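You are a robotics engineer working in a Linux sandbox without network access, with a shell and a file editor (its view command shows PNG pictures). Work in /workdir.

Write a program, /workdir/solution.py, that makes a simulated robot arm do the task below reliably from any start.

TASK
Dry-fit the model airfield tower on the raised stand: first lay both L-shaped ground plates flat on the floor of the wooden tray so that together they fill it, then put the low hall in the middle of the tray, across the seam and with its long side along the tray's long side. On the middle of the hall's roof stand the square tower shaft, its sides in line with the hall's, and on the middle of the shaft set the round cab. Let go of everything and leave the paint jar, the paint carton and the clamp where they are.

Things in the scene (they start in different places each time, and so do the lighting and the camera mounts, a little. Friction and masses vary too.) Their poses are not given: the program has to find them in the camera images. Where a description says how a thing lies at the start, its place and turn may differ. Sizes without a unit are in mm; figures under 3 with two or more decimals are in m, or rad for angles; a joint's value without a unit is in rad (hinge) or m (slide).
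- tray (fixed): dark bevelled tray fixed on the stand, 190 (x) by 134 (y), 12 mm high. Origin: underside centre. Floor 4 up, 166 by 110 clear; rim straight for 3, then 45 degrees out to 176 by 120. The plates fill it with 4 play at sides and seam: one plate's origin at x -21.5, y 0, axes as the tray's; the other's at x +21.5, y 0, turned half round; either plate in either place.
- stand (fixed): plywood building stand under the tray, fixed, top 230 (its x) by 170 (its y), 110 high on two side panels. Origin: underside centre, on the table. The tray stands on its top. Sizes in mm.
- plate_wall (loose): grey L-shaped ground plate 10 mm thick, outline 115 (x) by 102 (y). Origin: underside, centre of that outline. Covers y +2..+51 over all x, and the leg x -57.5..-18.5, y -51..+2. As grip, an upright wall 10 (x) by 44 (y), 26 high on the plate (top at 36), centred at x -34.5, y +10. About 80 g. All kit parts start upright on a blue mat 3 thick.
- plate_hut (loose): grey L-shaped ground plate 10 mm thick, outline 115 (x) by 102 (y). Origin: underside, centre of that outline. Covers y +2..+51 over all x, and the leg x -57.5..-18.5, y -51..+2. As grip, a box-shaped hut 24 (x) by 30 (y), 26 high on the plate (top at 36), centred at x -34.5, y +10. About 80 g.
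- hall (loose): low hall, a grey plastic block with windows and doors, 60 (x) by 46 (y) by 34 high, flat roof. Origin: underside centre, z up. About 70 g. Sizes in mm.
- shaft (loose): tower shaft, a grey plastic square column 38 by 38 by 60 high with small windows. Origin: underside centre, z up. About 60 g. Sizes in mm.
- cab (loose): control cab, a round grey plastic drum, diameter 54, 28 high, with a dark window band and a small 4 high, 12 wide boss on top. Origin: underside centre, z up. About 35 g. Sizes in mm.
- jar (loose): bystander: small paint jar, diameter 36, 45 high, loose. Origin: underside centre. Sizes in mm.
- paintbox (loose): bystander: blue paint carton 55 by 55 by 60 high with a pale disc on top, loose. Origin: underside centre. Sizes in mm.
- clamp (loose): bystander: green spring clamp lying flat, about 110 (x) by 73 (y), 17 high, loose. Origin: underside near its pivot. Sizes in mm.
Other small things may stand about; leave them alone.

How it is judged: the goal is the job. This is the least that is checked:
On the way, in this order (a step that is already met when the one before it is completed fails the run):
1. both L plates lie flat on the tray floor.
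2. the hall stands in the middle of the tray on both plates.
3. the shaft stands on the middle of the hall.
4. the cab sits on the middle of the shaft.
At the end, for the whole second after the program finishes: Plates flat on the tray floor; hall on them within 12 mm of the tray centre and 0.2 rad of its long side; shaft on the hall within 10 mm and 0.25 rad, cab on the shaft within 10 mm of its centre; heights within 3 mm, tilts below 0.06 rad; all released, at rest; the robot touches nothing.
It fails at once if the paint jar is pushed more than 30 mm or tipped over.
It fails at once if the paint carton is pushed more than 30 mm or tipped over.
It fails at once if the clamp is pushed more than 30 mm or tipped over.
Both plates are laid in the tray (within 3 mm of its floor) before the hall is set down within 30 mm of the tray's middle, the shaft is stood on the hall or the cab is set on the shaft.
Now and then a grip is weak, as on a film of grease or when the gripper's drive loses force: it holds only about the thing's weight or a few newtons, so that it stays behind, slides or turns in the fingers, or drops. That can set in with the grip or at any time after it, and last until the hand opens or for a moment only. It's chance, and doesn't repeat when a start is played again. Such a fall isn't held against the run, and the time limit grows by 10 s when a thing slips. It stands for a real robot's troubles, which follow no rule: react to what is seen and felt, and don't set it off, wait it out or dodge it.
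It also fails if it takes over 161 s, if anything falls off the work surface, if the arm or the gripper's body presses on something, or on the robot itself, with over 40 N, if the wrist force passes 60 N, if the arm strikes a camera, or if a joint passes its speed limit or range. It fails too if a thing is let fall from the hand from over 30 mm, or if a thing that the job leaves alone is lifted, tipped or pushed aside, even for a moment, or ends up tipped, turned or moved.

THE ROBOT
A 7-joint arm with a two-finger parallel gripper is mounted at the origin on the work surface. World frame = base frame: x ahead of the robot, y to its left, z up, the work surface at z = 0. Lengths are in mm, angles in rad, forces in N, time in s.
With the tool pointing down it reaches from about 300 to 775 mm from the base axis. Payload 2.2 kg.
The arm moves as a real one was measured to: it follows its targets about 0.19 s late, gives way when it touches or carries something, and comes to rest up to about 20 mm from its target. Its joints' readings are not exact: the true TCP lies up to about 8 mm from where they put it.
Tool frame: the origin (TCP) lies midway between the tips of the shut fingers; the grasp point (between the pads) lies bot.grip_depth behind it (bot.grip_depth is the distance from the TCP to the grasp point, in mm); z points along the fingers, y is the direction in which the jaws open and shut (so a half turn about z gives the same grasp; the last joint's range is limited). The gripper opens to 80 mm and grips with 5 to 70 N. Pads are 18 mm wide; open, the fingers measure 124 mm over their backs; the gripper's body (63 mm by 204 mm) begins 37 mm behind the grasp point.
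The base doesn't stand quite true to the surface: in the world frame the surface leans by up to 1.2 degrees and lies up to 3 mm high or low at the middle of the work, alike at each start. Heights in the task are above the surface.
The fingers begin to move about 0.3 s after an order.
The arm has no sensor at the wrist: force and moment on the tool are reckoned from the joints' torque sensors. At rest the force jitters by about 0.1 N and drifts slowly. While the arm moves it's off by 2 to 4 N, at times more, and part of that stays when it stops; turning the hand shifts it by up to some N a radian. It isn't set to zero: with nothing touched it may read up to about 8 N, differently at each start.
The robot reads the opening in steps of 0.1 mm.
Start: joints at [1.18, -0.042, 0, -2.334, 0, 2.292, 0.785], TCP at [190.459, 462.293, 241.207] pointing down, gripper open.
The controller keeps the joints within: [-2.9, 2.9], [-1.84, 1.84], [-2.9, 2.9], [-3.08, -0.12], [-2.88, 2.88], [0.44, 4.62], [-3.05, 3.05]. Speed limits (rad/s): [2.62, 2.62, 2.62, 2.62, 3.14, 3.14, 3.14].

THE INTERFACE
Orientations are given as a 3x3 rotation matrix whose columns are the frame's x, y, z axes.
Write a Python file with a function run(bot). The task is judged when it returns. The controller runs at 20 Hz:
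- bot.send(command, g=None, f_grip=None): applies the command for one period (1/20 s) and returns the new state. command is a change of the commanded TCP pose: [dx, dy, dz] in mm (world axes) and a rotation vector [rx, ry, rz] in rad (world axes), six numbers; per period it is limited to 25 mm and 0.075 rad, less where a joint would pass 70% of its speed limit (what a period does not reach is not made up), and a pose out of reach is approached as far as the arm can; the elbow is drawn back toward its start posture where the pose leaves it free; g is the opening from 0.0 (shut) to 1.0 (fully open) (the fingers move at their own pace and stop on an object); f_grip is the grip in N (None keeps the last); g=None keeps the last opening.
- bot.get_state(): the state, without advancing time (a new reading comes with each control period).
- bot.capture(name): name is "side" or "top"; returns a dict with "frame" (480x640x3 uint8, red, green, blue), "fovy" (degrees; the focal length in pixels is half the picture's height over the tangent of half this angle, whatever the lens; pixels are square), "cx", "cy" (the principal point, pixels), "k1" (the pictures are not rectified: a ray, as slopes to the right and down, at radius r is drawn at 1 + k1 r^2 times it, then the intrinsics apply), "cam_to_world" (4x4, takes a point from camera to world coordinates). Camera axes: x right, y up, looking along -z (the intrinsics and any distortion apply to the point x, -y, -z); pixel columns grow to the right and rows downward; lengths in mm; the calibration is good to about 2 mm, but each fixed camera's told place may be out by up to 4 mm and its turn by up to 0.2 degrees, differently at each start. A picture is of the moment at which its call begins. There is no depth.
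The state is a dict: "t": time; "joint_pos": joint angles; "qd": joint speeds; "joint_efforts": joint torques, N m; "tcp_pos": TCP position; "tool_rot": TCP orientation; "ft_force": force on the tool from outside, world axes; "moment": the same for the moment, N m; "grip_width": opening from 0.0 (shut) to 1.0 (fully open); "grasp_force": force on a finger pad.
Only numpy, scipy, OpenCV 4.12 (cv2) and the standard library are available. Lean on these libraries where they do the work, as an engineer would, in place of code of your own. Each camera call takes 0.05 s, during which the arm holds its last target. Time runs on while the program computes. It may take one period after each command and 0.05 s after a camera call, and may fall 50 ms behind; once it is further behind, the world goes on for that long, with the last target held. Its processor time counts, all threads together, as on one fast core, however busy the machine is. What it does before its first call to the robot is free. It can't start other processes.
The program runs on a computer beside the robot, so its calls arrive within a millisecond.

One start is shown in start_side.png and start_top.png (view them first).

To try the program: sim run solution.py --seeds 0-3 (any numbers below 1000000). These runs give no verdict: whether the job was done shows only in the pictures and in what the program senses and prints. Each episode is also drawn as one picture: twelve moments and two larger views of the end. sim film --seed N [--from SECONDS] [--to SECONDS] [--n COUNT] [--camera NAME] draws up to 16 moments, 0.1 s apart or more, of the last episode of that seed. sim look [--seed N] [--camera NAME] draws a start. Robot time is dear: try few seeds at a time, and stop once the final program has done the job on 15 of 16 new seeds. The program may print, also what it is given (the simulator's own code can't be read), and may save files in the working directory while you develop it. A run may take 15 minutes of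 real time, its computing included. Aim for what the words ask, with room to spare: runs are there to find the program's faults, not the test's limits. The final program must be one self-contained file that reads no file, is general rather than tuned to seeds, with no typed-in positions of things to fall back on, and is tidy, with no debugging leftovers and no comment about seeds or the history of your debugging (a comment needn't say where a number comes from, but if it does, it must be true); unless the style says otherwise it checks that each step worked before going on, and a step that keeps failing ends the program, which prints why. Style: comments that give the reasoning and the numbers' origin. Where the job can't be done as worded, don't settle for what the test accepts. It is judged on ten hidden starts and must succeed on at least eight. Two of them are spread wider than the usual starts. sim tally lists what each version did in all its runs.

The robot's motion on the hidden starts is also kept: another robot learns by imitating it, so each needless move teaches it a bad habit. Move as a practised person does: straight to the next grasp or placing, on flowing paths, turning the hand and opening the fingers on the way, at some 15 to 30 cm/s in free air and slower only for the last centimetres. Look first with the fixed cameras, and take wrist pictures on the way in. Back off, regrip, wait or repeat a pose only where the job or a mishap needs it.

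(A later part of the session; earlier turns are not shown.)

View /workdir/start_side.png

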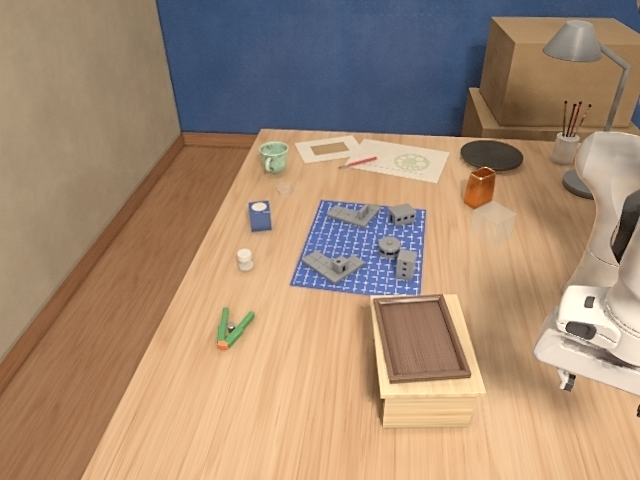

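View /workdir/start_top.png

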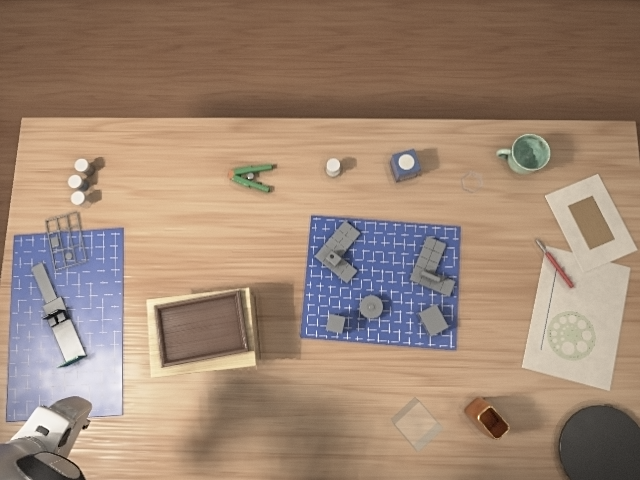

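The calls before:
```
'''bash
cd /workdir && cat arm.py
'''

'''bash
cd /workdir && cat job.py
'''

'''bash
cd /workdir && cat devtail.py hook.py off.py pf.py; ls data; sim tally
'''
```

```text


# ---------------------------------------------------------------- the arm

DT = 0.05
FAST, TURN_RATE = 270.0, 1.2        # mm/s and rad/s in free air
GRIP = 35.0                         # N; the parts weigh under 1 N
FLIP = np.diag([1.0, -1, -1, 1])    # tool frame <-> hand frame, which has z up like the parts
# Link lengths a, d and twists of a Franka arm (modified Denavit-Hartenberg); they reproduce the TCP readings.
LINKS = [(0, 333, 0), (0, 0, -90), (0, 316, 90), (82.5, 0, 90), (-82.5, 384, -90), (0, 0, 90), (88, 0, 90)]
LINK_FRAMES = [frame(rot_of([np.radians(twist), 0, 0]), [a, 0, 0]) @ pose(z=d) for a, d, twist in LINKS]
# After a dead time of two periods each joint trails its target by so much per unit speed (s) and
# acceleration (s^2), and by dry friction and sag (rad). These and the feedback gains were tuned
# on a model fitted to logged moves.
LAG = np.array([0.085, 0.138, 0.078, 0.14, 0.105, 0.17, 0.1])
INERTIA = 0.01
FRICTION = np.array([0.0012, 0.0065, 0.0012, 0.0065, 0.009, 0.009, 0.016])
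SAG = np.array([0, -0.02, 0, -0.008, 0, -0.003, 0])
# In pictures and on touching, the fingers are typically this far from where the joints put them.
READING_ERROR = np.array([-4.0, 0.0, -3.0])

# The hand and arm as things that hide parts from the cameras, a few mm oversize.
BODY = Shape([(box(52, 212), 43, 140), (disc(110, 8), 115, 370)], step=500)
FINGER = Shape([(box(26, 20, 0, 7), -3, 18), (box(28, 28, 0, 12), 18, 46)], step=500)
LIMB = Shape([(disc(150, 8), -60, 430)], step=500)


def coords(T, near):
    """A hand pose as x, y, z, tilt about x and y, and the yaw nearest to `near`."""
    tilt = np.cross(UP, T[:3, 2]) / np.sinc(np.arccos(T[2, 2].clip(-1, 1)) / np.pi)
    return np.r_[T[:3, 3], tilt[:2], near + wrap(yaw_of(rot_of(-tilt) @ T[:3, :3]) - near)]


def hand_pose(c):
    return frame(rot_of([c[3], c[4], 0]), c[:3]) @ pose(yaw=c[5])


def raised(c, height):
    return c + [0, 0, height, 0, 0, 0]


def last_joint(c):
    """Joint 7 for a downward hand: it makes up the difference between bearing and yaw."""
    return np.pi / 4 + np.arctan2(c[1], c[0]) - c[5]


def within_range(T):
    """Hand coordinates with the yaw that keeps joint 7 within half a turn of its middle."""
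    return coords(T, np.pi / 4 + np.arctan2(T[1, 3], T[0, 3]))


class Arm:
    """Follows queued straight moves, which a 0.6 s moving average rounds into one flowing path."""

    WINDOW = np.hanning(14)[1:-1] / np.hanning(14).sum()

    def __init__(self, bot):
        self.bot, self.state = bot, bot.get_state()
        self.sent = self.hand
        self.trim = -self.jacobian() @ SAG
        self.opening, self.soft = 80.0, False
        self.forces = deque([self.state["ft_force"]], 6)
        self.ref = within_range(self.hand)
        self.halt()

    @property
    def hand(self):
        return inv(TABLE) @ frame(self.state["tool_rot"], self.state["tcp_pos"] + READING_ERROR) @ FLIP

    @property
    def width(self):
        return 80 * self.state["grip_width"]

    @property
    def end(self):
        """Where the queued moves lead."""
        return self.queue[-1] if self.queue else self.recent[-1]

    @property
    def left(self):
        """Seconds until the queued moves are over."""
        if self.queue:
            return DT * (len(self.queue) + len(self.recent) - 1)
        return DT * sum(np.any(c != self.end) for c in self.recent)

    def joint_frames(self):
        steps = [link @ pose(yaw=q) for link, q in zip(LINK_FRAMES, self.state["joint_pos"])]
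        return np.array(list(itertools.accumulate([inv(TABLE)] + steps, np.matmul))[1:])

    def jacobian(self):
        joints = self.joint_frames()
        return np.c_[np.cross(joints[:, :3, 2], self.hand[:3, 3] - joints[:, :3, 3]), joints[:, :3, 2]].T

    def covers(self):
        hand, joints = self.hand, self.joint_frames()[:, :3, 3]
        covers = [(BODY, hand)] + [(FINGER, hand @ pose(yaw=yaw) @ pose(y=self.width / 2)) for yaw in (0, np.pi)]
        for a, b in ((joints[1], joints[3]), (joints[3], joints[5])):
            covers.append((LIMB, frame(Rotation.align_vectors([b - a], [UP])[0].as_matrix(), a)))
        return covers

    def halt(self):
        """Drop the queued moves and stay where the hand is."""
        self.ref = coords(self.hand, self.ref[5])
        self.queue, self.recent = deque(), deque([self.ref] * len(self.WINDOW), len(self.WINDOW))
        self.speed, self.due = np.zeros(6), deque([self.ref] * 3, 3)

    def brake(self):
        """Drop the queued moves and run out in a fifth of the usual distance."""
        self.queue.clear()
        self.recent.extend([self.ref + 0.2 * (c - self.ref) for c in self.recent])

    def line(self, goal, speed=FAST):
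        start = self.end
        way = goal - start
        turn = max(np.hypot(1.8 * norm(way[3:5]), way[5]), abs(last_joint(goal) - last_joint(start)) / 1.3)
        steps = max(1, round(max(norm(way[:3]) / speed, turn / TURN_RATE) / DT))
        self.queue.extend(np.linspace(start, goal, steps + 1)[1:])

    def tick(self):
        """One control period."""
        miss = difference(hand_pose(self.due[0]), self.hand)
        # Pictures and thinking let the clock run on; a path under way keeps up with it.
        late = round((self.bot.get_state()["t"] - self.state["t"]) / DT) if self.speed.any() else 0
        for _ in range(1 + min(late, 2)):
            self.recent.append(self.queue.popleft() if self.queue else self.recent[-1])
            ref = self.recent[-1] + self.WINDOW @ (np.array(self.recent) - self.recent[-1])
            speed = difference(hand_pose(ref), hand_pose(self.ref)) / DT
            gain, self.ref, self.speed = (speed - self.speed) / DT, ref, speed
            self.due.append(ref)

        # Lead each joint by what it will trail, and correct what is left by PI feedback. The integral
        # rests at speed, where errors pass by themselves, and where the hand may touch something.
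        J = self.jacobian()
        rate, accel, behind = (np.linalg.pinv(J) @ np.c_[speed, gain, miss]).T
        lead = J @ (LAG * rate + INERTIA * accel + FRICTION * np.tanh((rate + 3.5 * behind) / 0.03) + SAG)
        if norm(speed[:3]) < 70 and not self.soft:
            self.trim += 1.2 * DT * miss
        step = difference(nudged(hand_pose(self.ref), lead + self.trim + 0.45 * miss), self.sent)
        step[:3] /= max(1, norm(step[:3]) / 24)     # the controller would cut off more without telling
        step[3:] /= max(1, norm(step[3:]) / 0.072)
        self.sent = nudged(self.sent, step)
        self.state = self.bot.send((step.reshape(2, 3) @ TABLE[:3, :3].T).ravel(), self.opening / 80, GRIP)
        self.forces.append(self.state["ft_force"])
        DBG(tick=self)

    def run(self, left=0.0, watch=None):
        """Follow the queued moves through free air until `left` seconds of them remain."""
        while self.left > left + 1e-6:
            self.tick()
            # The force reading wanders by a few N as the arm moves, and tracking errs by about 10 mm.
            if (norm(self.forces[-1] - np.median(self.forces, axis=0)) > 16
                    or norm(self.hand[:3, 3] - self.due[0][:3]) > 22 + 0.06 * norm(self.speed[:3])):
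                self.halt()
                raise Mishap("the hand was held up on its way")
            if watch:
                watch()

    def wait(self, done, limit):
        """Keep control running until done() or for `limit` seconds; returns done()."""
        for _ in range(round(limit / DT)):
            if done():
                break
            self.tick()
        return done()

    def on_target(self, mm, rad):
        miss = difference(hand_pose(self.end), self.hand)
        return norm(miss[:2]) < mm and abs(miss[5]) < rad

    def touch_down(self, goal):
        """Sink towards `goal` until something holds the hand up, and stay there.

        Joint friction alone can hold the hand some 3 mm above its path and shows as about 4 N,
        so only a stall with 6 mm of lag counts as contact.
        """
        self.line(goal, 32)
        free = np.median(self.forces, axis=0)[2]
        heights = deque([self.hand[2, 3]], 4)
        while self.left:
            self.tick()
            heights.append(self.hand[2, 3])
            self.soft = heights[-1] - goal[2] < 24
            stalled = heights[0] - heights[-1] < 1.5 and heights[-1] - self.due[0][2] > 6
            if stalled or min(f[2] for f in list(self.forces)[-2:]) - free > 14:
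                break
        self.halt()

    def release(self):
        """Open the jaws a finger's breadth; returns once they are clear of the part."""
        clear = min(self.opening - 4, self.width + 6)
        self.wait(lambda: self.width > clear, 1.2)
        self.soft = False
```

```text


# ---------------------------------------------------------------- planning

# Ways to grip: centre (x, y), hand yaw in the part's frame, width between the pads, lowest and
# highest fingertip level, and a cost in seconds. A plate is best held across its x: its weight
# then lies in line with the jaws and cannot swing it about them.
GRIPS = {
    "plate_wall": [(-34.5, 10, np.pi / 2, 10, 20, 25, 0), (-34.5, 10, 0, 44, 20, 25, 5)],
    "plate_hut": [(-34.5, 10, np.pi / 2, 24, 20, 25, 0), (-34.5, 10, 0, 30, 20, 25, 2)],
    "hall": [(0, 0, 0, 46, 14, 22, 0), (0, 0, np.pi / 2, 60, 14, 22, 3)],
    "shaft": [(0, 0, a, 38, 30, 42, 0) for a in (0, np.pi / 2)],
    "cab": [(0, 0, a, 54, 9, 16, 0) for a in np.arange(12) * np.pi / 12],
}
SLACK = 26      # the jaws open this much wider than the part
HOVER = 26      # clearance over whatever is passed: rounding the path's corners takes up to 16 of it
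TRIES = 6


def opening_for(width):
    return min(80.0, width + SLACK)


def underside(opening):
    """Points on the underside of the fingers, the gripper's body and the wrist, in the hand frame."""
    fingers = [(x, side * (opening / 2 + y), z) for x in (-9, 9) for side in (-1, 1)
               for y, z in ((0, 0), (12, 0), (22, 20))]
    body = [(x, y, 45.8) for x in (-24, 0, 24) for y in np.linspace(-102, 102, 15)]
    return np.array(fingers + body + [(x, y, z) for x, y in disc(170, 12) for z in (135, 300)])


def cells(points):
    index = np.round((points[..., :2] - GRID[0, 0]) / CELL).astype(int).clip(0, np.array(GRID.shape[:2]) - 1)
    return index[..., 0], index[..., 1]


def relief(ground, bodies, margin):
    """A height map of the ground and the bodies, grown sideways by `margin`."""
    heights = ground.copy()
    for shape, T in bodies:
        for corners in shape.corners:
            corners, patch = apply(T, corners), np.zeros_like(heights)
            hull = cv2.convexHull(np.c_[cells(corners)[::-1]].astype(np.int32))
            np.maximum(heights, cv2.fillConvexPoly(patch, hull, corners[:, 2].max()), heights)
    size = 2 * round(margin / CELL) + 1
    return cv2.dilate(heights, cv2.getStructuringElement(cv2.MORPH_ELLIPSE, (size, size)))


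def taut_path(start, goal, points, heights):
    """Waypoints from start to goal: straight in plan, and from the side a string drawn taut
    over the levels at which `points` (hand frame) clear the height map."""
    share = np.linspace(0, 1, 31)
    path = np.linspace(start, goal, len(share))
    for c in path:
        at = apply(hand_pose(c), points)
        c[2] += max(0, (heights[cells(at)] + HOVER - at[:, 2]).max())
    outline = np.vstack([np.c_[share, path[:, 2]], [[0, -1e3], [1, -1e3]]])
    return path[sorted(i for i in ConvexHull(outline).vertices if i < len(share))]


def upright(T):
    return T[2, 2] > 0.8


def on_stand(T):
    return T[2, 3] > STAND_TOP - 20


class Job:
    def __init__(self, bot):
        self.bot = bot
        self.first = {name: View(bot.capture(name)) for name in ("top", "side")}
        self.things, self.mat = survey(*self.first.values())    # where everything last stood
        self.homes = dict(self.things)
        self.earlier = list(self.first.values())                # the last pictures with all in order
        self.arm = Arm(bot)
        # What is to be left alone stands off the mat, so there the ground counts as rising
        # to the height of the paint carton.
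        self.off_mat = (ndimage.distance_transform_edt(~self.mat) * CELL).astype(np.float32)
        self.ground = ((self.off_mat - 25) * 2).clip(MAT_TOP, 60)
        self.built = []
        self.part = None        # the part being fetched or carried
        self.held = None        # its pose in the hand frame, and the width it was gripped at
        self.held_width = None
        self.mishaps = Counter()

    def look(self, camera):
        view = View(self.bot.capture(camera), self.first[camera])
        DBG(view=view, job=self)
        return view

    def covers(self):
        return self.arm.covers() + [(RIM, self.things["tray"])]

    def heights(self, margin, but=None):
        tray = self.things["tray"]
        return relief(self.ground, [(STAND, tray), (SHAPES["tray"], tray), *solids(self.things, but)], margin)

    # ---- where things belong

    def seats(self, name):
        """The poses in which the part may be built in."""
        tray = self.things["tray"]
        if name in PLATES:
            others = [self.things[n] for n in self.built if n in PLATES and n != name]
            if others:
                return [self.second_seat(others[0])]
            # 2 towards its own end, where the bevel forgives, which leaves more play for the second.
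            return [tray @ pose(yaw=yaw) @ pose(-23.5, 0.5, 4) for yaw in (0, np.pi)]
        below, height, ways = {"hall": ("tray", 14, 2), "shaft": ("hall", 34, 4), "cab": ("shaft", 60, 24)}[name]
        return [self.things[below] @ pose(z=height, yaw=2 * np.pi * k / ways) for k in range(ways)]

    def second_seat(self, first):
        """Midway between the first plate and the rim, and a little nearer the rim for its bevel."""
        tray = self.things["tray"]
        end = tray @ pose(yaw=np.pi * (abs(wrap(yaw_of(first) - yaw_of(tray))) < np.pi / 2))
        x, y = (inv(end) @ first)[:2, 3]
        # Seen from the free end, the second plate's origin may go out to x -25.5, y +4 before
        # it meets the rim, and in to x - 39, y - 4 before it meets the first plate.
        return end @ pose((x - 39 - 25.5) / 2 - 0.5, y / 2 + 0.5, 4, wrap(yaw_of(first) - yaw_of(end), np.pi) / 2)

    def nearest_seat(self, name, T):
        return min(self.seats(name), key=lambda seat: abs(wrap(yaw_of(seat) - yaw_of(T))))

    def in_place(self, name):
        """Whether the part stands where it belongs, with room to spare on the job's tolerances."""
        T = self.things[name]
        off = inv(self.nearest_seat(name, T)) @ T
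        level = abs(off[2, 3]) < 2 and off[2, 2] > np.cos(0.03)
        if name in PLATES:      # flat on the floor, and not so far in that the other finds no room
            return level and -10 < off[0, 3] < 7 and abs(off[1, 3]) < 8 and abs(yaw_of(off)) < 0.1
        return level and norm(off[:2, 3]) < 6.5 and (name == "cab" or abs(yaw_of(off)) < 0.12)

    # ---- choosing the moves

    def crowding(self, at, heights):
        """Cost in seconds of having the hand's points `at`: high for coming within 7 of anything
        known, mild for reaching out over the unknown beyond the mat."""
        low = at[at[:, 2] < 110]
        return (0.5 * (heights[cells(at)] + 7 - at[:, 2]).clip(0).sum()
                + max(0, self.off_mat[cells(low)].max(initial=0) - 45) / 15)

    def duration(self, pick, put):
        """Seconds from here to `pick` and on to `put`, plus a penalty for nearing joint 7's limit."""
        legs = np.diff([self.arm.end, pick, put], axis=0)
        return (np.hypot(norm(legs[:, :2], axis=1) / FAST, legs[:, 5] / TURN_RATE).sum()
                + 20 * sum(max(0, abs(last_joint(c)) - 2.5) for c in (pick, put)))

    def choose(self, names, seats_of):
        """The quickest safe way to move one of the parts to one of its seats:
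        (name, hand coordinates at the part, width, seat)."""
        options = []
        for name in names:
            T, heights, seats = self.things[name], self.heights(6, name), seats_of(name)
            for x, y, angle, width, low, high, cost in GRIPS[name]:
                # Grip low, unless a neighbour needs the gripper's body higher.
                points = underside(opening_for(width))
                crowding, z = min((self.crowding(apply(T @ pose(x, y, z, angle), points), heights)
                                   + 0.05 * (z - low), z) for z in np.linspace(low, high, 4))
                for grip in (pose(x, y, z, angle), pose(x, y, z, angle + np.pi)):
                    pick = within_range(T @ grip)
                    # The cab is round: a few turns of it are choice enough.
                    for seat in seats[::2] if name == "cab" else seats:
                        hand = seat @ grip
                        # Jaws that point at the side camera hide the part behind the gripper's body.
                        sight = self.first["side"].T[:2, 3] - hand[:2, 3]
                        hidden = (hand[:2, 1] @ sight) ** 2 / (sight @ sight)
                        total = cost + crowding + 1.5 * hidden + self.duration(pick, within_range(hand))
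                        options.append((total, name, pick, width, seat))
        best = min(options, key=lambda option: option[0])
        DBG(choice=best)
        return best[1:]

    def choose_righting(self, name):
        """A move, in the form `choose` gives, that turns a fallen block a quarter turn towards
        upright: gripped with the hand leaning 45 degrees one way, set on the mat leaning the other."""
        T, shape, heights = self.things[name], SHAPES[name], self.heights(6, name)
        axes = [np.cross(T[:3, 2], UP)] if T[2, 2] > -0.7 else [T[:3, 1], -T[:3, 1]]
        room = ndimage.distance_transform_edt(self.mat & (heights <= MAT_TOP)) * CELL
        spot = GRID[np.unravel_index((room.clip(0, 80) - 0.1 * abs(norm(GRID, axis=2) - 520)).argmax(), room.shape)]
        options = []
        for axis, flip, yaw in itertools.product(axes, (0, np.pi), np.arange(16) * np.pi / 8):
            axis = axis * [1, 1, 0] / norm(axis[:2])
            width = np.ptp(apply(T, shape.hull) @ axis)
            lean = rot_of(-np.pi / 4 * axis) @ pose(yaw=np.arctan2(-axis[0], axis[1]) + flip)[:3, :3]
            hand = frame(lean, apply(T, shape.middle) + 6 * UP) @ pose(z=-self.bot.grip_depth)
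            seat = lying(shape, pose(yaw=yaw)[:3, :3] @ rot_of(np.pi / 2 * axis) @ T[:3, :3], *spot, MAT_TOP)
            put = seat @ inv(T) @ hand
            # The arm leans its hand most easily with the wrist about 420 from the base axis.
            cost = (self.crowding(apply(put, underside(80)), heights) + abs(norm(apply(put, 320 * UP)[:2]) - 420) / 30
                    + sum(abs(last_joint(within_range(h))) for h in (hand, put)))
            options.append((cost + self.duration(within_range(hand), within_range(put)), within_range(hand), width, seat))
        return (name, *min(options, key=lambda option: option[0])[1:])

    def next_move(self):
        """The next move, and whether it builds the part in."""
        due = [n for n in PLATES if n not in self.built] or [BLOCKS[len(self.built) - 2]]
        # After a mishap loose parts may lie on the stand: clear away all but the one that is due.
        strays = sorted((n for n in PLATES + BLOCKS if n not in self.built and on_stand(self.things[n])),
                        key=lambda n: -self.things[n][2, 3])
        clearing = len(strays) > 1 or bool(strays) and strays[0] not in due
        names = strays[:1] or due
        if not upright(self.things[names[0]]):
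            return self.choose_righting(names[0]), False
        return self.choose(names, (lambda n: [self.homes[n]]) if clearing else self.seats), not clearing

    # ---- moving

    def travel(self, goal):
        """Queue a path over everything to `goal` or, where that is too low, to right above it."""
        arm, carried = self.arm, self.part if self.held is not None else None
        points = underside(max(arm.opening, arm.width))
        if carried:
            points = np.vstack([points, apply(self.held, SHAPES[carried].points[::3])])
        path = taut_path(arm.end, goal, points, self.heights(22, carried))
        if path[0][2] > arm.end[2] + 1:
            arm.line(path[0], 180)
        for waypoint in path[1:]:
            arm.line(waypoint)

    def pick(self, at, width):
        arm, name = self.arm, self.part
        if norm(at[:3] - arm.end[:3]) < 15 and abs(at[5] - arm.end[5]) < 0.1 and arm.width > width + 4:
            arm.line(at, 50)    # a regrip on the spot
        else:
            self.travel(raised(at, 45))
            arm.line(raised(at, 14), 150)
            arm.line(at, 50)
            arm.run(max(1.4, arm.left - 1.0))
            arm.opening = opening_for(width)
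        arm.run(0.25)           # the fingers take 0.3 s to start
        arm.opening = 0.0
        arm.run(0.05)
        self.check_last()       # the arm is out of the cameras' way, and still while the jaws close
        firm = arm.wait(lambda: arm.state["grasp_force"] > 0.7 * GRIP, 1.2)
        DBG(note=("gripped", name, arm.width, arm.state["grasp_force"], difference(arm.hand, hand_pose(at))))
        if name in PLATES and not self.built and abs(arm.width - (34 - width)) < 2:
            # Wall (10) and hut (24) were taken for each other; the plates differ in nothing else.
            for poses in (self.things, self.homes):
                poses.update(zip(PLATES, [poses[n] for n in PLATES[::-1]]))
            name, width = PLATES[1 - PLATES.index(name)], 34 - width
        if abs(arm.width - width) > 5:
            raise Mishap(f"the jaws stopped at {arm.width:.1f} mm, not {width:.0f}")
        # The jaws centre the part and square it with themselves.
        held, planned = inv(arm.hand) @ self.things[name], inv(hand_pose(at)) @ self.things[name]
        self.part, self.held_width = name, arm.width
        self.held = frame(planned[:3, :3], [held[0, 3], planned[1, 3], held[2, 3]])
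        self.pick_hand = arm.hand   # DBG
        arm.halt()
        if not firm:
            raise WeakGrip("the grip is weak")

    def feel_part(self):
        """The jaws close on where a part was."""
        if self.arm.width < self.held_width - 4:
            self.held = None
            self.arm.brake()
            raise Mishap("it slipped out of the hand")

    def feel_grip(self):
        """A grip that fades just after lifting is best renewed. Later on the seat is as near
        as any safe place, and the look before placing shows what the part has done."""
        self.feel_part()
        moved = norm((self.arm.hand @ self.held - self.things[self.part])[:3, 3])
        if self.arm.state["grasp_force"] < 0.3 * GRIP and moved < 70:
            self.arm.brake()
            raise WeakGrip("the grip went weak")

    def over(self, seat, height):
        """Hand coordinates that hold the part `height` above the seat."""
        return coords(pose(z=height) @ seat @ inv(self.held), self.arm.end[5])

    def sight(self, reach):
        """Correct the part's pose in the hand from a side picture (the arm hides it from above).
        One camera gives no depth, so the height stays as the grip and the joints tell it."""
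        arm, name = self.arm, self.part
        covers, greys, guess = self.covers(), solids(self.things, name), arm.hand @ self.held
        view = self.look("side")
        grid = [span(reach, 1.5), span(reach, 1.5), [0], [0], [0], span(0.04, 0.02) if PERIOD[name] else [0]]
        T, score = search([view], name, guess, grid, covers, greys)
        sigma = np.array([6, 6, 0.1, 0.004, 0.004, 0.03])
        if score < SEEN + 0.05 or norm(difference(T, guess)[:2]) > 9:
            # Further off than the arm's errors explain: it may have slid down between the pads.
            slid, better = search([view], name, guess, [span(6, 2), span(4, 2), -np.arange(0, 26, 1.5), *grid[3:]],
                                  covers, greys)
            if better > score - 0.02:
                T, sigma[:3] = slid, (3, 3, 15)
        T, score = refine([view], name, T, sigma, covers, greys, guess)
        DBG(fit=(name, view, T, covers, greys, guess), cal=(name, self.pick_hand, arm.hand, guess, T), note=("sight", name, score, difference(T, guess) * [1, 1, 1, 57, 57, 57]))
        if score > SEEN:
            self.held = inv(arm.hand) @ T
        return score > SEEN

    def carry(self, seat, height):
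        arm = self.arm
        arm.line(raised(arm.end, 18), 120)
        self.travel(within_range(pose(z=height + 4) @ seat @ inv(self.held)))
        arm.line(self.over(seat, height), 120)

    def lower(self, seat):
        """Set the part down; returns how far above the seat it seems to have stopped."""
        self.arm.touch_down(self.over(seat, -16))
        self.feel_part()
        T = self.arm.hand @ self.held
        DBG(note=("down", self.part, difference(T, seat) * [1, 1, 1, 57, 57, 57]))
        return T[2, 3] - seat[2, 3]

    def let_go(self, T):
        self.things[self.part], self.held = T, None
        self.arm.opening = opening_for(self.arm.width)
        self.arm.release()

    def build_in(self, seat):
        arm, name = self.arm, self.part
        sill = 10 if name in PLATES else 0      # a plate must be in line before it passes the rim or its mate
        self.carry(seat, sill + 26)
        arm.line(self.over(seat, sill + 14), 35)
        arm.run(0.5, self.feel_grip)
        # If it cannot be made out even after a fresh grip, the light is to blame and the joints must do.
        if not self.sight(12) and self.mishaps[name] < 2:
            raise Mishap("it does not sit in the hand as it was gripped")
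        for again in (False, True):
            arm.line(self.over(seat, sill + 10), 50)
            if name in PLATES:
                arm.line(self.over(seat, sill + 3), 32)
                arm.run(0.45, self.feel_part)
                arm.wait(lambda: arm.on_target(2.2, 0.02), 1.0)
            high = self.lower(seat)
            caught = high > (5 if name in PLATES else np.inf)
            if not caught:      # it stands on the seat's level, which fixes the depth for the picture
                self.held[2, 3] -= high
            self.sight(6)
            T = arm.hand @ self.held
            if again or not caught and (name in PLATES or norm(difference(T, seat)[:2]) < 4.5):
                break
            arm.soft = False
            arm.line(raised(arm.end, sill + 10 - caught * high), 60)
        self.let_go(pose(*T[:2, 3], seat[2, 3], yaw_of(T)))
        if caught:
            raise Mishap("it stopped short of the tray's floor")
        self.built.append(name)

    def set_down(self, seat):
        """Put the part on open ground, where a few mm do not matter."""
        arm = self.arm
        if norm((arm.hand @ self.held - seat)[:2, 3]) > 40:
            self.carry(seat, 20)
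        arm.line(self.over(seat, 4), 80)
        arm.run(0.55, self.feel_part)
        self.lower(seat)
        self.let_go(seat)

    # ---- checking and recovering

    def check_last(self, cameras=("top", "side")):
        """Measure the part built in last, for the next one to go by, and see that it is in place."""
        if not self.built:
            return
        name = self.built[-1]
        views, covers, greys = [self.look(camera) for camera in cameras], self.covers(), solids(self.things, name)
        T, _ = settle(views, name, self.things[name], 8, 0.06, covers, greys)
        score = clearest(views, name, T, covers, greys)
        DBG(fit=(name, views[0], T, covers, greys, self.things[name]), note=("check", name, score, greyness_of(views, name, T, covers + greys), difference(T, self.things[name])[:2], "off", (inv(self.nearest_seat(name, T)) @ T)[:2, 3], 57 * yaw_of(inv(self.nearest_seat(name, T)) @ T)))
        DBG(fit=(name, views[-1], T, covers, greys, self.things[name]))
        self.things[name] = T
        if score < SEEN - 0.05 or not self.in_place(name):
            self.part = name
            raise Mishap("it is not where it was put")
        if len(views) == 2 and not on_stand(self.things[self.part]):
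            self.earlier = views

    def rise(self, height):
        self.arm.line(raised(self.arm.end, height), 180)

    def glance(self):
        """Find a part that stayed behind on the mat, without taking the arm out of the way."""
        name, covers = self.part, self.covers() + [(STAND, self.things["tray"])]
        last, greys = self.things[name], solids(self.things, name)
        if on_stand(last) or not upright(last) or norm(self.arm.end[:2] - last[:2, 3]) > 190:
            return False
        side = self.look("side")
        middle = (apply(last, SHAPES[name].middle)[:2] + self.arm.end[:2]) / 2
        T, score = sweep([side], name, lying(SHAPES[name], np.eye(3), *middle, last[2, 3]), 100, covers, greys)
        clear = Edges(side, name, T, 0, covers, greys).count > 0.6 * Edges(side, name, T, 0).count
        clear &= all(norm(T[:3, 3] - other[:3, 3]) > 30 for _, other in greys)
        DBG(fit=(name, side, T, covers, greys, last), note=("glance", name, score, clear, greyness_of([side], name, T, covers + greys), difference(T, last)))
        if not clear or score < 0.46 or greyness_of([side], name, T, covers + greys) < 0.6:
            return False
        self.things[name] = T
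        return True

    def review(self):
        """Draw the arm back out of both cameras' way and take stock of every part."""
        arm = self.arm
        bearing = np.clip(np.arctan2(arm.end[1], arm.end[0]), -0.25, 0.25)
        # Across its bearing the gripper's body hides least from above.
        yaw = min((bearing, bearing + np.pi), key=lambda yaw: abs(yaw - arm.end[5]))
        self.travel(np.array([315 * np.cos(bearing), 315 * np.sin(bearing), 290, 0, 0, yaw]))
        arm.run()
        self.take_stock([self.look("top"), self.look("side")], self.covers())

    def take_stock(self, views, covers):
        DBG(stock=(self, views, covers))
        lost = {self.part: self.things.pop(self.part)}
        for name in PLATES + BLOCKS:
            if name in self.things:
                hiding = covers + [(STAND, self.things["tray"])] * (not on_stand(self.things[name]))
                greys = solids(self.things, name)
                T, _ = settle(views, name, self.things[name], 9, 0.12, hiding, greys)
                score = clearest(views, name, T, hiding, greys)
                DBG(note=("still", name, score, greyness_of(views, name, T, hiding + greys)))
                self.things[name] = T
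                if score < SEEN or greyness_of(views, name, T, hiding + greys) < 0.55:
                    lost[name] = self.things.pop(name)
        while lost:             # the surest first, so that one part is not taken for another
            (T, score), name = max(((self.find(views, covers, n, T), n) for n, T in lost.items()), key=lambda f: f[0][1])
            if score < SEEN:
                raise Failure(f"the {name} is lost, or lies so that it cannot be recognised")
            self.things[name] = T
            del lost[name]
        plates, self.built = sorted(PLATES, key=lambda n: n not in self.built), []
        for name in plates:
            self.built += [name] * bool(self.in_place(name))
        for count, name in enumerate(BLOCKS, 2):
            self.built += [name] * bool(len(self.built) == count and self.in_place(name))
        DBG(note=("built", self.built))

    def find(self, views, covers, name, last):
        """Search for a part that may have fallen: wherever something grey has appeared on the table,
        and all over the stand, where grey on grey shows only by its edges."""
        top, shape, tray, greys = views[0], SHAPES[name], self.things["tray"], solids(self.things)
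        before = self.first["top"].greyness * ~outline_mask(top, solids(self.homes), 3)
        fresh = top.greyness * ~outline_mask(top, greys + covers, 1) * (1 - cv2.dilate(before, np.ones((3, 3))))
        fresh = cv2.morphologyEx(fresh, cv2.MORPH_OPEN, np.ones((3, 3), np.uint8))
        table = (norm(GRID, axis=2) < 820) & (relief(0 * self.ground, [(SHAPES["tray"], tray)], 0) == 0)
        # Places to search: x, y, level, reach.
        places = [(x, y, MAT_TOP * self.mat[cells(np.array([x, y]))], 60 if name in PLATES else 18)
                  for x, y in blobs(top.plan(fresh, 25), table, 3)]
        places += [(*tray[:2, 3], STAND_TOP + z, 105) for z in (4, 14)]
        places += [(*T[:2, 3], apply(T, below.hull)[:, 2].max(), 21) for below, T in greys
                   if name in BLOCKS and T[2, 3] > STAND_TOP + 10]

        def hiding(T):
            return covers + [(STAND, tray)] * (not on_stand(T))

        def rated(T, score):
            """A part is grey, does not pass through other things, and mostly lands the way it was held."""
            grey = min(1, greyness_of(views, name, T, hiding(T) + greys) / 0.65)
            sunk = max(other.depth_of(at, apply(T, shape.points)) for other, at in [(RIM, tray), *greys])
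            return T, score * grey ** 2 - 0.1 * (sunk > 3.5) - 0.03 * (not upright(T))

        # On the stand only edges that are new count, or the tray's and plates' would win.
        new = [(now.edge_maps - then.edge_maps).clip(0) for now, then in zip(views, self.earlier)]
        fits = [rated(*settle(views, name, last, 9, 0.12, hiding(last), greys))]
        for x, y, level, reach in places:
            if max(score for _, score in fits) > 0.52:      # beyond what wrong fits reach
                break
            fits += [rated(*sweep(views, name, lying(shape, rest, x, y, level), reach, hiding(pose(z=level)), greys,
                                  new if level > MAT_TOP else None)) for rest in RESTS[name]]
        DBG(note=("fits", [(round(float(s), 2), int(apply(T, shape.hull)[:, 2].min() + .5), int(round(T[2, 2]))) for T, s in sorted(fits, key=lambda f: -f[1])[:6]]))
        # An upright part may lean on the rim or on another part; such a fit has to be clearly better.
        T, score = max(fits, key=lambda fit: (upright(fit[0]), fit[1]))
        leaning, better = rated(*loosen(views, name, T, hiding(T), greys))
        DBG(note=("loose", score, better, np.abs(apply(leaning, shape.hull) - apply(T, shape.hull))[:, 2].max()))
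        if np.abs(apply(leaning, shape.hull) - apply(T, shape.hull))[:, 2].max() > 4.5:
            fits.append((leaning, better - 0.04))
        T, score = max(fits, key=lambda fit: fit[1])
        DBG(fit=(name, views[0], T, covers, greys, T), note=("found", name, score, T[:3, 3], T[:3, 2] * 10))
        DBG(fit=(name, views[1], T, covers, greys, T))
        return T, score

    def recover(self, mishap):
        arm = self.arm
        if self.held is not None:
            self.set_down(self.things[self.part] if isinstance(mishap, WeakGrip) else self.homes[self.part])
            if isinstance(mishap, WeakGrip):
                return          # it is back where it was, between the open jaws
        arm.opening = max(arm.opening, opening_for(max(arm.width, self.held_width or 0)))
        arm.release()
        if arm.end[2] < 100:
            self.rise(100 - arm.end[2])
            arm.run(0.1)
        if not self.glance():
            self.review()

    def step(self):
        (self.part, at, width, seat), building = self.next_move()
        self.pick(at, width)
        if building:
            # The check made while gripping has measured the part that this one goes by.
            self.build_in(self.nearest_seat(self.part, seat))
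        else:
            self.set_down(seat)
            self.recover(None)
        if len(self.built) == 5:
            self.rise(70)
            self.arm.run(0.1)
            self.check_last(["side"])

    def build(self):
        mishap = None
        while len(self.built) < 5 or mishap:
            try:
                if mishap:
                    self.recover(mishap)
                    mishap = None
                else:
                    self.step()
            except Mishap as problem:
                mishap = problem
                print(f"{self.part}: {mishap}")
                self.mishaps[self.part] += 1
                if self.mishaps[self.part] >= TRIES:
                    raise Failure(f"{TRIES} tries with the {self.part} failed") from mishap
        self.arm.run()


def run(bot):
    try:
        Job(bot).build()
        print("The tower is built.")
    except Failure as failure:
        print("Stopped:", failure)
```

```text

import pickle,time as _time,traceback
np.set_printoptions(linewidth=200,precision=1,suppress=True)
_L=dict(ticks=[],fits=[],views=[],notes=[]);_B=[None]
def DBG(tick=None,view=None,job=None,fit=None,note=None,choice=None,**k):
    if tick is not None:
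        a=tick;_L['ticks'].append(dict(a.state,ref=a.ref,hand=a.hand,sent=a.sent,trim=a.trim.copy(),soft=a.soft,opening=a.opening,due=a.due[0],error=READING_ERROR))
    t=_L['ticks'][-1]['t'] if _L['ticks'] else 0
    if view is not None: _L['views'].append((t,view.rgb,view.T,view.grey,view.focal,view.centre,view.k1,dict(job.things),job.arm.state))
    if fit is not None:
        n,v,T,c,g,guess=fit; nm={id(s):k for k,s in {**SHAPES,'BODY':BODY,'FINGER':FINGER,'LIMB':LIMB,'STAND':STAND,'RIM':RIM}.items()}
        _L['fits'].append((t,n,(v.rgb,v.T,v.grey,v.focal,v.centre,v.k1),T,[(nm[id(s)],x) for s,x in c],[(nm[id(s)],x) for s,x in g],guess))
    if 'cal' in k: _L.setdefault('cal',[]).append(k['cal'])
    if choice is not None: note=('choice',)+tuple(choice[:4])
    if note is not None and note[0] not in QUIET: print('%.1f'%t,*['%.2f'%x if isinstance(x,(float,np.floating)) else x for x in note])
    if note is not None: _L["notes"].append((t,note))
_run=run; QUIET=("choice","still")
class _Bot:
    def __init__(s,b): s.b=b; s.grip_depth=b.grip_depth; s.get_state=b.get_state; s.send=b.send; _L['shots']=[]
    def capture(s,n):
        r=s.b.capture(n)
        if len(_L['shots'])<2: _L['shots'].append(r)
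        return r
def run(bot):
    b=_Bot(bot)
    if 'hook' in globals(): hook(b)
    try: _run(b)
    except Exception: print(traceback.format_exc())
    _L['end']=[bot.capture('top'),bot.capture('side')]
    tag='%d_%d'%(_time.time()%100000,_L['shots'][0]['cam_to_world'][0,3]*10%1000); print('log',tag)
    pickle.dump(_L,open('data/r%s.pk'%tag,'wb'))

def hook(b):
    send=b.send; st=dict(p=None,n=0,done=set(),weak=False,s=None)
    def f(c,g=None,fg=None):
        s=st['s']
        if s is not None:
            w=s['grip_width']*80
            if g==0 and s['grasp_force']>20:
                if st['p'] is None: st['p']=s['tcp_pos'].copy()
                nm=min(dict(plate_wall=10,plate_hut=24,hall=46,shaft=38,cab=53).items(),key=lambda k:abs(k[1]-w))[0]
                if nm in FAULTS and nm not in st['done']:
                    kind,d=FAULTS[nm]
                    dist=norm(s['tcp_pos']-st['p']) if d>=0 else -norm(s['tcp_pos'][:2]-_J[0].things['tray'][:2,3])
                    if dist>d:
                        st['done'].add(nm); print('INJECT',nm,kind,s['t'],s['tcp_pos'])
                        if kind=='weak': st['weak']=True
                        else: st['n']=4 if kind=='drop' else 1; st['g']=(w+(8 if kind=='drop' else 1.0))/80
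            elif g>0: st['p']=None; st['weak']=False
        if st['n']: st['n']-=1; g=st['g']
        s=st['s']=send(c,g,fg)
        return dict(s,grasp_force=2.) if st['weak'] else s
    b.send=f
_J=[None]; _init=Job.__init__
def _i(self,bot): _J[0]=self; _init(self,bot)
Job.__init__=_i
from dv import *
np.set_printoptions(precision=1)
ims=[]
def dbg(note=None,fit=None,**k):
    if note: print('   ',*['%.2f'%x if isinstance(x,(float,np.floating)) else x for x in note])
    if fit: n,v,T,c,g,_=fit; ims.append(overlay(v,[(n,T)],apply(T,[0,0,15]),(40,34),5,c,g))
L=getlog(sys.argv[1])
class B:
    grip_depth=8.8
    def capture(s,n): return L['shots'][n=='side']
    def get_state(s): return L['ticks'][0]
J=Job(B());lib.DBG=dbg
for arg in sys.argv[2:]:
    t,part,*mode=arg.split(':');V=[v for v in L['views'] if abs(v[0]-float(t))<.06]
    J.things=dict(V[0][7]);J.arm.state=V[0][8];J.arm.halt();J.part=part;t0=time.time();print(arg)
    ck=[n[0] for n in L['notes'] if n[1][0]=='check' and n[0]<float(t)]; J.earlier=[mkview(v[1:7]) for v in L['views'] if ck and abs(v[0]-ck[-1])<.01] or list(J.first.values())
    vs=[mkview(v[1:7]) for v in V]
    if mode: J.look=lambda n:vs[-1]; print(J.glance())
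    else: J.take_stock(vs,J.covers())
    print('time %.1f'%(time.time()-t0))
sheet(ims,5)
from dv import *
sheet([fitpic(f) for tag in sys.argv[1:] for f in getlog(tag)['fits']],5)
e1_637.pk
e2_418.pk
g1799214594287_911.pk
g1799214594313_912.pk
g1799214614419_1278.pk
g1799214615675_1283.pk
g1799214616233_1287.pk
g1799214616294_1284.pk
g1799214622528_1889.pk
g1799214622919_1892.pk
g1799214624329_1898.pk
g1799214624418_1895.pk
g1799214629676_2500.pk
g1799214629849_2497.pk
r15512_102.pk
r16184_963.pk
r16186_186.pk
r16193_955.pk
r16207_53.pk
r16913_43.pk
r16916_324.pk
r16991_925.pk
r17284_925.pk
r17715_264.pk
version 1, grab.py: 2 runs, on seeds 0-1; peak wrist force 0 N, highest fall 0 mm, largest shift of a thing to be left alone 0 mm
version 2, grab.py: 10 runs, on seeds 2-11; peak wrist force 0 N, highest fall 0 mm, largest shift of a thing to be left alone 0 mm
version 3, e1.py: 1 runs, on seeds 0; peak wrist force 17 N, highest fall 0 mm, largest shift of a thing to be left alone 0 mm
version 4, e2.py: 1 runs, on seeds 3; peak wrist force 1 N, highest fall 0 mm, largest shift of a thing to be left alone 0 mm
version 5, dev.py: 1 runs, on seeds 0; peak wrist force 20 N, highest fall 0 mm, largest shift of a thing to be left alone 0 mm
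version 6, dev.py: 4 runs, on seeds 1-4; peak wrist force 7 N, highest fall 0 mm, largest shift of a thing to be left alone 0 mm
version 7, dev.py: 2 runs, on seeds 5-6; peak wrist force 14 N, highest fall 0 mm, largest shift of a thing to be left alone 0 mm
version 8, inj.py: 1 runs, on seeds 7; peak wrist force 7 N, highest fall 0 mm, largest shift of a thing to be left alone 0 mm
version 9, inj.py: 1 runs, on seeds 7; peak wrist force 12 N, highest fall 28 mm, largest shift of a thing to be left alone 0 mm
version 10, inj.py: 1 runs, on seeds 8; peak wrist force 39 N, highest fall 109 mm, largest shift of a thing to be left alone 0 mm
The program as it stands hasn't run.
```

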